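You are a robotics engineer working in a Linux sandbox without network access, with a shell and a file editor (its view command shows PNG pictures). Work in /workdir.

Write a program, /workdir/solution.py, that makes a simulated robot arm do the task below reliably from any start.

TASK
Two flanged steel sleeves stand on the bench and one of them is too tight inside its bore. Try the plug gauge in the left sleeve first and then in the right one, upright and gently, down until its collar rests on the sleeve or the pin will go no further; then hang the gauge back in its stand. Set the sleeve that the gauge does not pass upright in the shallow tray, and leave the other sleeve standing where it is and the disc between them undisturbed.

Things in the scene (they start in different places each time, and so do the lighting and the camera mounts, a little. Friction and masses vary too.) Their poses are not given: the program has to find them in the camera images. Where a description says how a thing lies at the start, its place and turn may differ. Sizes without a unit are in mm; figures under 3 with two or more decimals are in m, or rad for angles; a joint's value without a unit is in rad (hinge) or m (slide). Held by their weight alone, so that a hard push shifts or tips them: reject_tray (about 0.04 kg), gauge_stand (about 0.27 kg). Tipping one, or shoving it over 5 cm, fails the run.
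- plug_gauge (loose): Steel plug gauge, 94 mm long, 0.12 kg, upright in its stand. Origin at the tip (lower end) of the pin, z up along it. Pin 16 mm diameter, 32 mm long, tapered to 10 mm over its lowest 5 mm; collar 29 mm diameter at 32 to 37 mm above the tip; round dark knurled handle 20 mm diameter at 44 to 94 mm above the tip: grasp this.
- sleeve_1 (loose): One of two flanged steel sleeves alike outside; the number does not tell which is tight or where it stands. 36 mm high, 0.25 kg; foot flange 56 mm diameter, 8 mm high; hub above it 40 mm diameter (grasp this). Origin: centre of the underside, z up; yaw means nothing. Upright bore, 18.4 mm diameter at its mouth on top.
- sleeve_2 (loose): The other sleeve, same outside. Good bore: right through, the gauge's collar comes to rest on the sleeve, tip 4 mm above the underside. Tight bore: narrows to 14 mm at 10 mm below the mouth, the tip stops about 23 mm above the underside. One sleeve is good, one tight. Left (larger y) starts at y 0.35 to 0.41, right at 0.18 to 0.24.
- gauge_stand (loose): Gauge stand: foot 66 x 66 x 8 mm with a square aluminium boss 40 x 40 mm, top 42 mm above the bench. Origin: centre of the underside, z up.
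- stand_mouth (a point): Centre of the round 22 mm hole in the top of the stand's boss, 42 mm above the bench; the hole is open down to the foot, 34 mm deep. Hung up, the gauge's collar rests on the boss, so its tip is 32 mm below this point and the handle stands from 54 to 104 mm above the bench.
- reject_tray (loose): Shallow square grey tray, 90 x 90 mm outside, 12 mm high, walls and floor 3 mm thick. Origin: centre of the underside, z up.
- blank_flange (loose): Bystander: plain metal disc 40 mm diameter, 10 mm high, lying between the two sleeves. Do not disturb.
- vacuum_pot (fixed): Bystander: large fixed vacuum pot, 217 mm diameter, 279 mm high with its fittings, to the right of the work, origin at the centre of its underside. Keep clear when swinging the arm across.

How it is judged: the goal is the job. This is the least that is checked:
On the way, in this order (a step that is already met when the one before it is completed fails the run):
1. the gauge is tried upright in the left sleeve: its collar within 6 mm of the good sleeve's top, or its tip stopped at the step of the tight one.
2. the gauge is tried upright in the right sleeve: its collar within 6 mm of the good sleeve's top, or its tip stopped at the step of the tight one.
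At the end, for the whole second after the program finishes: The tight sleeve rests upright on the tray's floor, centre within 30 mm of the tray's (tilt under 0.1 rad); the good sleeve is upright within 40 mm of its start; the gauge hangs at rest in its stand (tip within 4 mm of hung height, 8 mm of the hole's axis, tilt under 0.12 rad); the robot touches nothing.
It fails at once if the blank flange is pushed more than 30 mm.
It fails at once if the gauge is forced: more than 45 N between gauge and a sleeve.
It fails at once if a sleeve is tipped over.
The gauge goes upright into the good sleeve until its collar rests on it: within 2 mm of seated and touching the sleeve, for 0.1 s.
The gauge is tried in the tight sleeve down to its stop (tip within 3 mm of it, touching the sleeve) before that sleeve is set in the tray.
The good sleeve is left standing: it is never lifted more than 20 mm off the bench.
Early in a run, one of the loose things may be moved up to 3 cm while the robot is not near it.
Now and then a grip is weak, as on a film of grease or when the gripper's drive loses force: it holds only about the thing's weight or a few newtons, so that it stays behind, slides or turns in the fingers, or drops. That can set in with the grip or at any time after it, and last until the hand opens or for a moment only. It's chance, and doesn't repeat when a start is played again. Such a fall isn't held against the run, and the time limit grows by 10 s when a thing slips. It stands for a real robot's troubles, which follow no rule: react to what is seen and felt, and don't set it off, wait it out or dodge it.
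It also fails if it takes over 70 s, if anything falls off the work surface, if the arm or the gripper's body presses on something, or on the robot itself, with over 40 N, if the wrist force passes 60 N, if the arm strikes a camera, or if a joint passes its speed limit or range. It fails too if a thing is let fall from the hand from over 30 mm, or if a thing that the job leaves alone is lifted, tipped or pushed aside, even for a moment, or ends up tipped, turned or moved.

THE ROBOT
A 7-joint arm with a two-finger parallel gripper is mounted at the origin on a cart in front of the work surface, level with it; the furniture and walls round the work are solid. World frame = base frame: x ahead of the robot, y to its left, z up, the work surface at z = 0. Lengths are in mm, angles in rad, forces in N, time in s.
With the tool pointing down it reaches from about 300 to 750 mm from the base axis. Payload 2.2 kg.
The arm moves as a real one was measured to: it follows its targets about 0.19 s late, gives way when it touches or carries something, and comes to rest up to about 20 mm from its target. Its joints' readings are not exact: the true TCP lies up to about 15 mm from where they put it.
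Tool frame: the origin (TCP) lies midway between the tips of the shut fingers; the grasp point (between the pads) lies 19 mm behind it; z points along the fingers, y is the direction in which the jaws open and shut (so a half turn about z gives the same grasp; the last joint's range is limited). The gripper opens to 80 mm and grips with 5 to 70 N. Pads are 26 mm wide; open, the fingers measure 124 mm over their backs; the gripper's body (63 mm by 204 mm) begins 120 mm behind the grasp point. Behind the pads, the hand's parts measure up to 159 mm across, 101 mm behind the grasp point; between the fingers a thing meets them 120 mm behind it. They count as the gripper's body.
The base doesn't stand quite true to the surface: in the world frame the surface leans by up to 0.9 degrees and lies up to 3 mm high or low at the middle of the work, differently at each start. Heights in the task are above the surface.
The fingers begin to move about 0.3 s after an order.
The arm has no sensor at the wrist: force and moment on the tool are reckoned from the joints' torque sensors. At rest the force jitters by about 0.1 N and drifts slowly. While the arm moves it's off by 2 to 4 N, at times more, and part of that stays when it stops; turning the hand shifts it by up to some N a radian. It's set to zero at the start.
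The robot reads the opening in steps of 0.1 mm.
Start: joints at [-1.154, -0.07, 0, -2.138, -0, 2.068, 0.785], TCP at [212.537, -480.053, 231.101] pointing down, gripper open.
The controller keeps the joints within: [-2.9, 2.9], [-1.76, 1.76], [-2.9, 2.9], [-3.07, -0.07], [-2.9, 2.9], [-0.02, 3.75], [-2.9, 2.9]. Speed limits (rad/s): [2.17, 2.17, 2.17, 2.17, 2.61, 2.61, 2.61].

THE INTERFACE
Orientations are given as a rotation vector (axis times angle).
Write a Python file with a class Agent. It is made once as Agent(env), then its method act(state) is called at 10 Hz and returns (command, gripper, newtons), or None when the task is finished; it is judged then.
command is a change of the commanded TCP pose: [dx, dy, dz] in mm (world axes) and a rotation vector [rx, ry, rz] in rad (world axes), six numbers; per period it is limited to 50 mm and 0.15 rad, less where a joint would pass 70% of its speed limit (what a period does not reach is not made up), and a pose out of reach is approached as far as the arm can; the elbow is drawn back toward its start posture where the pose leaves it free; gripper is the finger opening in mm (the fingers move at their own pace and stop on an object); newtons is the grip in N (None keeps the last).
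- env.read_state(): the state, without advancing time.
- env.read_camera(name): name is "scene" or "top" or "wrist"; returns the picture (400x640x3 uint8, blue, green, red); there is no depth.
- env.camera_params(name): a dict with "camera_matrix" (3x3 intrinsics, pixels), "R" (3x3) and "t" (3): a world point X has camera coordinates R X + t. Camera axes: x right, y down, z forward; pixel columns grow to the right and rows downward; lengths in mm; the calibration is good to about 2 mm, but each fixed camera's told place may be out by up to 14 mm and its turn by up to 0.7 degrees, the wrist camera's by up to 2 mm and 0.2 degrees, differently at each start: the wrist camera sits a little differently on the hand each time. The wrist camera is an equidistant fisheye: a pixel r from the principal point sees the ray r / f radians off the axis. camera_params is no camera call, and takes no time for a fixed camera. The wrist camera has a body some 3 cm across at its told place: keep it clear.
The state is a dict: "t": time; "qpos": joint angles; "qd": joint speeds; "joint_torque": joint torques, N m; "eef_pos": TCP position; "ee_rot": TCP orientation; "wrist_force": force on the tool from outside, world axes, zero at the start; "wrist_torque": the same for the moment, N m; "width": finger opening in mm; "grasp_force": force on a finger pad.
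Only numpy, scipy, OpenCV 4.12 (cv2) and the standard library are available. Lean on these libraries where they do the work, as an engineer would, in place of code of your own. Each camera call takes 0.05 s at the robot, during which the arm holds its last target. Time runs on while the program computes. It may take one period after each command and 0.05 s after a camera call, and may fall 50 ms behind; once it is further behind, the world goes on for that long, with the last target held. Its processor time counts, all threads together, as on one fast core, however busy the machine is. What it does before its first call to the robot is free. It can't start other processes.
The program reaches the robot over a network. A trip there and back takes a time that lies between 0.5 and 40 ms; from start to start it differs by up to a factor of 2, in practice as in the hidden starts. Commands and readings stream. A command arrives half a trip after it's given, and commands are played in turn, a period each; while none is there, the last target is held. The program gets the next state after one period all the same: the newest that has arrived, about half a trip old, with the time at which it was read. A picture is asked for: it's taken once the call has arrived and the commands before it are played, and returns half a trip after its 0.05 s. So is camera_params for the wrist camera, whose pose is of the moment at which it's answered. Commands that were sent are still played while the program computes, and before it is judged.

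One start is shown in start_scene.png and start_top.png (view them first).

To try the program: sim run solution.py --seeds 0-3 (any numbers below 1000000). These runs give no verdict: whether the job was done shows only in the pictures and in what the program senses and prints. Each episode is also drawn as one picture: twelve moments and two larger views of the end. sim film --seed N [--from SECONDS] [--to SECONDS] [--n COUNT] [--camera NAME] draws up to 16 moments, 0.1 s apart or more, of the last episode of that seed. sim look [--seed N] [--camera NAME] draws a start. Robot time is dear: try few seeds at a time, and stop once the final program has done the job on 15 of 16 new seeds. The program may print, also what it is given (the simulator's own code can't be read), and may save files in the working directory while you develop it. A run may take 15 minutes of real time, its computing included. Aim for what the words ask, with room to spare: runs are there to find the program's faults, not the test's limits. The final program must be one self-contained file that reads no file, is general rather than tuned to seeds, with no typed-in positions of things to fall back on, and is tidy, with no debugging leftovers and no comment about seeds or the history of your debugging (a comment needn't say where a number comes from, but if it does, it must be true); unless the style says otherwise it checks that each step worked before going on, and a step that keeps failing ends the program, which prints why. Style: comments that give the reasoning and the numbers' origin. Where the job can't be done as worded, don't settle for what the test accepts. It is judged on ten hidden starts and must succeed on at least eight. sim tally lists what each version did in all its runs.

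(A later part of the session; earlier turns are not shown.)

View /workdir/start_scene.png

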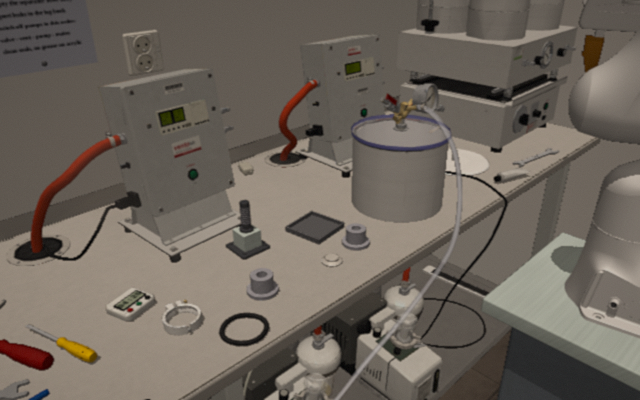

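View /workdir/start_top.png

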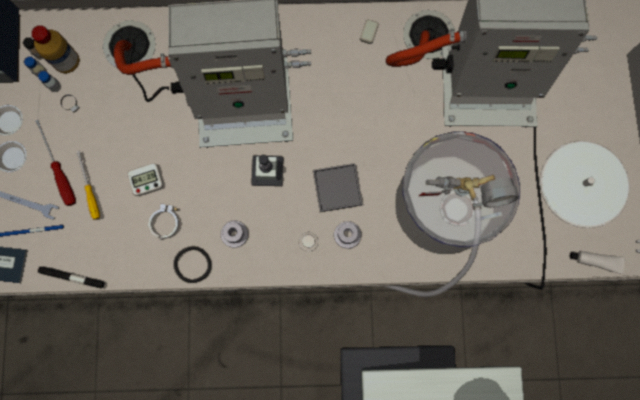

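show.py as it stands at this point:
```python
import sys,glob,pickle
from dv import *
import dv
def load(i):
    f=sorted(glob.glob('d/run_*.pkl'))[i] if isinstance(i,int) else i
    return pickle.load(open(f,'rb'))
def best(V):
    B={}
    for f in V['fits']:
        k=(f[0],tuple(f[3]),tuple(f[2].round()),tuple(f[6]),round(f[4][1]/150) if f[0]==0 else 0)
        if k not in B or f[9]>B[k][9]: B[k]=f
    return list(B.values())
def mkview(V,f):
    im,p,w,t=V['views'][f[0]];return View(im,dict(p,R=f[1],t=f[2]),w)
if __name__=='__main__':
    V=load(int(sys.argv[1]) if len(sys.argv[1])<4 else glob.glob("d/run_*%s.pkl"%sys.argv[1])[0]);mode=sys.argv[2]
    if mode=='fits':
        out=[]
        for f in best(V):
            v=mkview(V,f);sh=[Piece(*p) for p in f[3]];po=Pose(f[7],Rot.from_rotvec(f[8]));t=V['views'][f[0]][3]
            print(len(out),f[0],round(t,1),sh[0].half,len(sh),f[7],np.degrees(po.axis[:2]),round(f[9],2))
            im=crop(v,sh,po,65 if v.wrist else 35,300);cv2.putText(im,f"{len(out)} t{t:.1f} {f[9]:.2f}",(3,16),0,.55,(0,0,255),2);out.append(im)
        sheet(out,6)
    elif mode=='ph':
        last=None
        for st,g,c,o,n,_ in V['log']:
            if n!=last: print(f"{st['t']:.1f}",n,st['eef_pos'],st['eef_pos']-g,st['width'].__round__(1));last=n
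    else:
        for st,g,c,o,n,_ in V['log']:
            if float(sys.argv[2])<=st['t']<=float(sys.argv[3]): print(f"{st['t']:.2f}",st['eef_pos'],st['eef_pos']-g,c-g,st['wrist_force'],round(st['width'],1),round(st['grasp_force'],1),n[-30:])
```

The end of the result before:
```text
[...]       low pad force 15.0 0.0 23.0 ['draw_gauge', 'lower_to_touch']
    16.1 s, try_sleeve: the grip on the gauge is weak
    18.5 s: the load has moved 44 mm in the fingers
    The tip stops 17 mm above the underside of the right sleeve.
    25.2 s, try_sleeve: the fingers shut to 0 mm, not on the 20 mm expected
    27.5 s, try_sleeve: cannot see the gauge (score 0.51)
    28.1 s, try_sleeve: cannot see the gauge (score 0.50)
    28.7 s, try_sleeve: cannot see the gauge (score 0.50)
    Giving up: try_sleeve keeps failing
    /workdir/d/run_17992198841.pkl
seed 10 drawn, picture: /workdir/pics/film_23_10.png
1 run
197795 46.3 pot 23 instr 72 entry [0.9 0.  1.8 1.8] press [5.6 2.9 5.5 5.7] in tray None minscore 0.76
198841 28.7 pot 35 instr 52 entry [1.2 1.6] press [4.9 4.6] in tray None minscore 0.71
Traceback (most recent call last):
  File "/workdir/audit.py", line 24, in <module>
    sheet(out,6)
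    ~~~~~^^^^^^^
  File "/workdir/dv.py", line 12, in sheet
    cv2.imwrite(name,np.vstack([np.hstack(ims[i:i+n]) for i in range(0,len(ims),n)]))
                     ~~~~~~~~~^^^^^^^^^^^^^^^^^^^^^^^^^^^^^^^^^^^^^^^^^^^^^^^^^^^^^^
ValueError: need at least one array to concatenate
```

```bash
cd /workdir; python3 show.py 97795 fits | sed -n 9,50p; cp m.png m2.png; python3 show.py 97795 ph | sed -n 14,60p; python3 show.py 98841 fits | sed -n 9,50p;python3 show.py 98841 ph | sed -n 14,60p
```

View /workdir/m2.png

View /workdir/m.png

```text
8 2 6.6 33 5 [562.3 414.    1. ] [0. 0.] 0.88
9 2 6.6 14.5 3 [563.  413.9  11. ] [-1.8  0.4] 0.83
10 3 9.5 14.5 3 [ 0.  -3.4 50.2] [ 2.4 -0. ] 0.86
11 4 10.6 14.5 3 [ 0.  -3.5 50.3] [ 2.4 -0. ] 0.76
12 5 12.1 14.5 3 [ 0.  -3.5 50.2] [ 2.4 -0. ] 0.83
13 5 12.1 28 3 [399.7 330.8   1. ] [0. 0.] 0.8
14 6 13.1 14.5 3 [ 0.  -3.5 50.2] [ 2.4 -0. ] 0.82
15 6 13.1 28 3 [399.  330.8   1. ] [0. 0.] 0.76
16 7 15.8 14.5 3 [ 0.  -3.5 50.1] [ 2.4 -0. ] 0.85
17 8 18.4 14.5 3 [-2.2 -1.1 50.1] [-6.5 -0. ] 0.49
18 9 19.6 14.5 3 [-2.2 -1.1 52.3] [-6.5 -0. ] 0.46
19 9 19.6 14.5 3 [-13.5  -1.   36.2] [ 5. -0.] 0.57
20 10 21.9 14.5 3 [-13.5  -1.   35.5] [ 5. -0.] 0.54
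21 10 21.9 14.5 3 [ 5.2 -1.1 43.6] [-11.8  -0. ] 0.56
22 11 23.2 14.5 3 [-13.5  -1.1  36.1] [ 5. -0.] 0.58
23 12 25.5 14.5 3 [-13.5  -1.1  36.5] [ 5. -0.] 0.4
24 12 25.5 14.5 3 [ 5.1 -1.  43.5] [-12.1  -0. ] 0.5
25 12 25.5 28 3 [406.6 123.6   0.3] [0. 0.] 0.8
26 13 27.6 14.5 3 [-13.5  -1.   36. ] [ 5. -0.] 0.45
27 13 27.6 14.5 3 [ 6.3 -0.8 61.2] [-9.5 -0. ] 0.56
28 14 29.1 14.5 3 [ 6.3 -0.8 59.9] [-9.5 -0. ] 0.35
29 14 29.1 14.5 3 [19.6 -0.8 55.6] [-19.  -0.] 0.52
30 15 30.5 14.5 3 [19.6 -1.  56. ] [-19.  -0.] 0.35
31 15 30.5 14.5 3 [-7.7 -0.8 59.3] [ 0.7 -0. ] 0.45
32 15 30.5 28 3 [389.  325.5   1.9] [0. 0.] 0.81
33 16 33.3 14.5 3 [-7.7 -0.8 58.5] [ 0.7 -0. ] 0.43
34 16 33.3 14.5 3 [19.6 -0.8 56.8] [-19.2  -0. ] 0.55
35 17 35.0 14.5 3 [19.6 -1.  58. ] [-19.2  -0. ] 0.3
36 17 35.0 14.5 3 [-7.7 -0.8 58.6] [ 0.6 -0. ] 0.49
37 18 36.8 14.5 3 [-7.7 -0.8 57.4] [ 0.6 -0. ] 0.48
38 18 36.8 14.5 3 [ 3.1 -0.8 42.6] [-9.6 -0. ] 0.52
39 18 36.8 28 3 [409.6 124.2  -0.1] [0. 0.] 0.76
40 19 40.0 14.5 3 [-7.7 -0.8 58.5] [ 0.6 -0. ] 0.49
41 19 40.0 14.5 3 [16.1 -0.9 58.1] [-16.3  -0. ] 0.58
42 20 44.8 14.5 3 [407.3 126.5   3.9] [0.2 0.9] 0.46
43 20 44.8 14.5 3 [406.1 126.3  22.4] [-1.7  7.5] 0.3
44 21 45.5 14.5 3 [407.3 126.5   3.9] [0.2 1. ] 0.47
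45 21 45.5 14.5 3 [406.1 126.3  22.4] [-1.7  7.5] 0.3
46 22 46.2 14.5 3 [406.6 126.3   3.9] [-0.4  0.7] 0.44
47 22 46.2 14.5 3 [406.1 126.3  22.4] [-1.9  7.6] 0.35
12.8 persist/try_sleeve/insert/look_at/settle/hold [437.4 339.7 103.8] [ 7.7  8.8 -3.4] 17.0
13.2 persist/try_sleeve/insert/align/move [429.6 330.5 108.3] [ 2.  -0.6  2. ] 17.0
13.8 persist/try_sleeve/insert/align/settle/hold [407.7 332.8  98.2] [ 6.5 -1.4  2.1] 17.0
14.2 persist/try_sleeve/insert/lower_to_touch [401.8 334.4  96.1] [0.6 0.1 2.3] 17.0
15.6 persist/try_sleeve/insert/lower_to_touch/hold [401.3 334.3  70.6] [0.1 0.1 9. ] 17.0
15.9 persist/try_sleeve/insert/draw_gauge/release/set_fingers/hold [401.2 334.4  70.6] [0. 0. 0.] 17.0
16.8 persist/try_sleeve/insert/draw_gauge/grasp_gauge/align/move [401.3 334.4  70.7] [0.4 0.6 0.2] 40.0
17.2 persist/try_sleeve/insert/draw_gauge/grasp_gauge/align/settle/hold [402.4 333.1  70.7] [3.3 2.2 0.3] 40.0
17.8 persist/try_sleeve/insert/draw_gauge/grasp_gauge/grasp/set_fingers/hold [400.4 330.7  70.1] [ 1.3 -0.2 -0.3] 40.0
18.5 persist/try_sleeve/insert/draw_gauge/move [399.5 331.2  70.5] [0.7 0.3 0.1] 16.8
19.6 persist/try_sleeve/insert/draw_gauge/hold [393.8 332.7  97.5] [ 0.4  1.8 -9. ] 16.8
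19.8 persist/try_sleeve/insert/draw_gauge/lower_to_touch [393.2 331.7 109.1] [-0.1  0.7  4.9] 16.8
21.7 persist/try_sleeve/insert/draw_gauge/lower_to_touch/hold [392.3 330.2  69.8] [-1.1 -0.8  9. ] 16.8
22.0 persist/try_sleeve/insert/draw_gauge/move [392.3 330.2  69.8] [-0.3  0.  -0.1] 16.8
23.1 persist/try_sleeve/insert/draw_gauge/hold [401.  327.8  83. ] [  1.5  -2.4 -11.3] 16.8
23.3 persist/try_sleeve/insert/look_at/travel/move [402.2 331.3  92. ] [ 2.6  2.8 -2.3] 16.8
25.3 persist/try_sleeve/insert/look_at/settle/hold [426.  100.7  94.3] [-1.3  6.3  1. ] 16.8
25.6 persist/try_sleeve/insert/align/move [426.5  94.7  94.2] [ 0.2 -1.4  1.4] 16.8
26.5 persist/try_sleeve/insert/align/settle/hold [408.4 127.1  84.6] [ 4.4 -6.6  2.1] 16.8
27.0 persist/try_sleeve/insert/lower_to_touch [403.2 133.6  82.7] [-0.8 -0.1  2.6] 16.8
27.4 persist/try_sleeve/insert/lower_to_touch/hold [405.  135.4  81. ] [1.  1.7 9. ] 16.8
27.7 persist/try_sleeve/insert/draw_gauge/move [405.3 135.4  80.9] [ 0.2 -0.4 -0. ] 16.8
29.0 persist/try_sleeve/insert/draw_gauge/hold [401.9 152.8 105. ] [  1.9   2.9 -12.7] 16.8
29.2 persist/try_sleeve/insert/look_at/travel/move [402.9 150.4 118.4] [ 2.7 -3.1  0.8] 16.8
30.3 persist/try_sleeve/insert/look_at/settle/hold [406.8 286.8 112.2] [ -2.5 -15.8  -0.4] 16.8
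30.6 persist/try_sleeve/insert/align/move [409.3 299.9 110.9] [ 1.2 -4.4 -1.4] 16.8
31.4 persist/try_sleeve/insert/align/settle/hold [392.3 327.1 107.4] [ 4.9 -5.2  1.1] 16.8
31.7 persist/try_sleeve/insert/lower_to_touch [387.3 331.9 106.1] [-0.1 -0.4  2.2] 16.8
33.1 persist/try_sleeve/insert/lower_to_touch/hold [389.  330.3  82.8] [ 1.7 -2.   9. ] 16.8
33.4 persist/try_sleeve/insert/draw_gauge/move [389.2 330.3  82.6] [ 0.1 -0.4 -0.1] 16.8
34.9 persist/try_sleeve/insert/draw_gauge/hold [382.3 353.1 106.4] [  0.3   3.2 -11.6] 16.8
35.0 persist/try_sleeve/insert/look_at/travel/move [385.6 352.5 118.2] [3.  5.9 0.2] 16.8
36.6 persist/try_sleeve/insert/look_at/settle/hold [421.8 107.9 116.4] [-1.9  8.8  1.5] 16.8
36.9 persist/try_sleeve/insert/align/move [423.5  97.7 116.3] [ 0.7 -3.   2. ] 16.8
37.7 persist/try_sleeve/insert/align/settle/hold [409.8 126.  106. ] [ 3.6 -4.5  2.5] 16.8
38.5 persist/try_sleeve/insert/lower_to_touch [406.2 130.6 103.6] [0.1 0.1 2.5] 16.8
39.8 persist/try_sleeve/insert/lower_to_touch/hold [407.5 129.8  80.6] [ 1.3 -0.8  9. ] 16.8
40.1 persist/hang_gauge/insert/draw_gauge/release/set_fingers/hold [407.9 129.5  80.4] [0. 0. 0.] 16.8
41.0 persist/hang_gauge/insert/draw_gauge/grasp_gauge/align/move [408.  128.9  80.7] [-0.8  1.   2.5] 40.0
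41.3 persist/hang_gauge/insert/draw_gauge/grasp_gauge/align/settle/hold [410.3 123.8  79.4] [-1.1  0.6  7.6] 40.0
42.1 persist/hang_gauge/insert/draw_gauge/grasp_gauge/grasp/set_fingers/hold [411.5 122.5  72.6] [ 0.2 -0.8  0.8] 40.0
43.0 persist/hang_gauge/insert/draw_gauge/find_gauge/travel/rise_to/move [411.5 123.   72.6] [ 0.2 -0.2 -1.1] 0.5
44.1 persist/hang_gauge/insert/draw_gauge/find_gauge/travel/move [411.3 124.1 147.4] [-1.7  3.3 -7.4] 63.8
44.6 persist/hang_gauge/insert/draw_gauge/find_gauge/settle/hold [421.3 109.1 153.7] [-5.5  9.4 -1.2] 64.0
44.9 persist/hang_gauge/insert/draw_gauge/find_gauge/travel/move [426.7  99.9 153.7] [-0.1  0.3 -1.2] 64.0
45.2 persist/hang_gauge/insert/draw_gauge/find_gauge/settle/hold [426.7  99.9 153.7] [-0.1  0.3 -1.2] 64.0
45.5 persist/hang_gauge/insert/draw_gauge/find_gauge/travel/move [426.7  99.9 153.7] [-0.1  0.3 -1.2] 64.0
8 2 6.2 33 5 [581.4 359.2  -0.6] [0. 0.] 0.91
9 2 6.2 14.5 3 [582.1 359.2   9.4] [-0.9  0.5] 0.87
10 3 8.8 14.5 3 [ 1.7 -2.9 48. ] [ 1.7 -0. ] 0.88
11 4 9.9 14.5 3 [ 1.7 -2.9 48.1] [ 1.7 -0. ] 0.76
12 5 11.3 14.5 3 [ 1.7 -2.9 48.2] [ 1.7 -0. ] 0.88
13 5 11.3 28 3 [410.5 323.1   1. ] [0. 0.] 0.8
14 6 13.9 14.5 3 [ 1.7 -2.9 48.2] [ 1.7 -0. ] 0.87
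15 7 14.8 14.5 3 [ 1.7 -3.1 50.3] [ 1.7 -0. ] 0.53
16 7 14.8 14.5 3 [ 3.7 -2.9 54.5] [-0.1 -0. ] 0.59
17 8 15.9 14.5 3 [ 1.7 -2.6 48.8] [ 1.7 -0. ] 0.58
18 9 16.5 14.5 3 [ 1.7 -2.7 48. ] [ 1.7 -0. ] 0.57
19 10 18.4 14.5 3 [ 1.7 -2.7 48.5] [ 1.7 -0. ] 0.49
20 10 18.4 14.5 3 [-14.   -2.8  88.8] [ 9.2 -0. ] 0.68
21 10 18.4 28 3 [441.3 168.1   0.4] [0. 0.] 0.71
22 11 22.1 14.5 3 [-14.   -2.6  89.6] [ 9.2 -0. ] 0.6
23 12 27.4 14.5 3 [439.7 173.3   4.4] [ 0.2 -1. ] 0.51
24 12 27.4 14.5 3 [437.5 173.   23.4] [1.9 1.4] 0.5
25 13 28.0 14.5 3 [439.  173.3   4.4] [ 0.  -1.3] 0.48
26 13 28.0 14.5 3 [437.7 173.1  23.4] [2.1 1.4] 0.5
27 14 28.6 14.5 3 [437.8 172.5   4.4] [ 0.2 -0.8] 0.48
28 14 28.6 14.5 3 [437.7 173.   23.4] [2.2 1.4] 0.5
12.1 persist/try_sleeve/insert/align/settle/hold [422.2 327.1  94.2] [8.5 1.  0.3] 17.1
12.5 persist/try_sleeve/insert/lower_to_touch [413.7 325.7  93.4] [ 0.1 -0.3  1.8] 17.1
13.7 persist/try_sleeve/insert/lower_to_touch/hold [413.2 326.1  72.3] [-0.5  0.1  9. ] 17.1
14.0 persist/try_sleeve/insert/draw_gauge/move [413.2 326.1  72.3] [ 0.   0.  -2.4] 17.1
14.7 persist/try_sleeve/insert/draw_gauge/hold [414.7 326.1  95. ] [ 1.5 -0.1 -9.9] 22.8
14.9 persist/try_sleeve/insert/draw_gauge/lower_to_touch [415.1 327.1 108.4] [1.9 1.  5.8] 23.0
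15.7 persist/try_sleeve/insert/draw_gauge/lower_to_touch/hold [414.9 325.2  96.7] [ 1.7 -0.9  9. ] 16.1
16.0 persist/try_sleeve/insert/draw_gauge/move [415.2 325.2  96.5] [ 0.   0.  -2.2] 16.1
16.4 persist/try_sleeve/insert/draw_gauge/hold [414.3 324.4  99.3] [-0.9 -0.8 -5.6] 16.1
16.6 persist/try_sleeve/insert/look_at/travel/move [415.9 324.3 103. ] [ 0.3  1.2 -1.9] 16.1
18.1 persist/try_sleeve/insert/look_at/settle/hold [444.  171.9 105.2] [-1.2  8.2  1.4] 16.1
18.4 persist/try_sleeve/insert/rise_to/move [445.  164.8 105.2] [-0.2  1.1 -1. ] 16.1
19.1 persist/try_sleeve/insert/align/move [444.9 163.9 125.3] [ -0.2  -0.1 -10. ] 16.1
19.9 persist/try_sleeve/insert/align/settle/hold [443.4 167.3 135.2] [-0.3 -2.3 -0. ] 16.1
20.3 persist/try_sleeve/insert/lower_to_touch [443.6 169.6 135. ] [-0.1 -0.   2.2] 16.1
21.9 persist/try_sleeve/insert/lower_to_touch/hold [444.7 170.3 107.5] [1.  0.7 9. ] 16.1
22.2 persist/try_sleeve/insert/draw_gauge/release/set_fingers/hold [445.3 169.7 107.1] [0. 0. 0.] 16.1
23.1 persist/try_sleeve/insert/draw_gauge/grasp_gauge/align/move [446.1 170.2 108.2] [0.9 0.6 2.8] 40.0
23.9 persist/try_sleeve/insert/draw_gauge/grasp_gauge/align/settle/hold [443.4 167.2  72.8] [ 0.4 -1.1  5.6] 40.0
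24.3 persist/try_sleeve/insert/draw_gauge/grasp_gauge/grasp/set_fingers/hold [441.8 169.1  67.6] [-1.2  0.8  0.4] 40.0
25.2 persist/try_sleeve/insert/draw_gauge/find_gauge/travel/rise_to/move [443.2 169.   67.6] [ 0.2  0.6 -1.7] 0.5
26.3 persist/try_sleeve/insert/draw_gauge/find_gauge/travel/move [442.2 169.  148.3] [-1.1  1.6 -7. ] 63.8
27.2 persist/try_sleeve/insert/draw_gauge/find_gauge/settle/hold [451.7 143.2 155.6] [0.2 3.2 0.3] 64.0
27.5 persist/try_sleeve/insert/draw_gauge/find_gauge/travel/move [452.7 140.  155.6] [1.2 0.  0.2] 64.0
27.8 persist/try_sleeve/insert/draw_gauge/find_gauge/settle/hold [452.7 140.  155.6] [1.2 0.1 0.3] 64.0
28.1 persist/try_sleeve/insert/draw_gauge/find_gauge/travel/move [452.7 140.  155.6] [1.2 0.1 0.2] 64.0
28.4 persist/try_sleeve/insert/draw_gauge/find_gauge/settle/hold [452.7 140.  155.6] [1.2 0.  0.2] 64.0
28.7  [452.7 140.  155.6] [1.2 0.  0.3] 64.0
```

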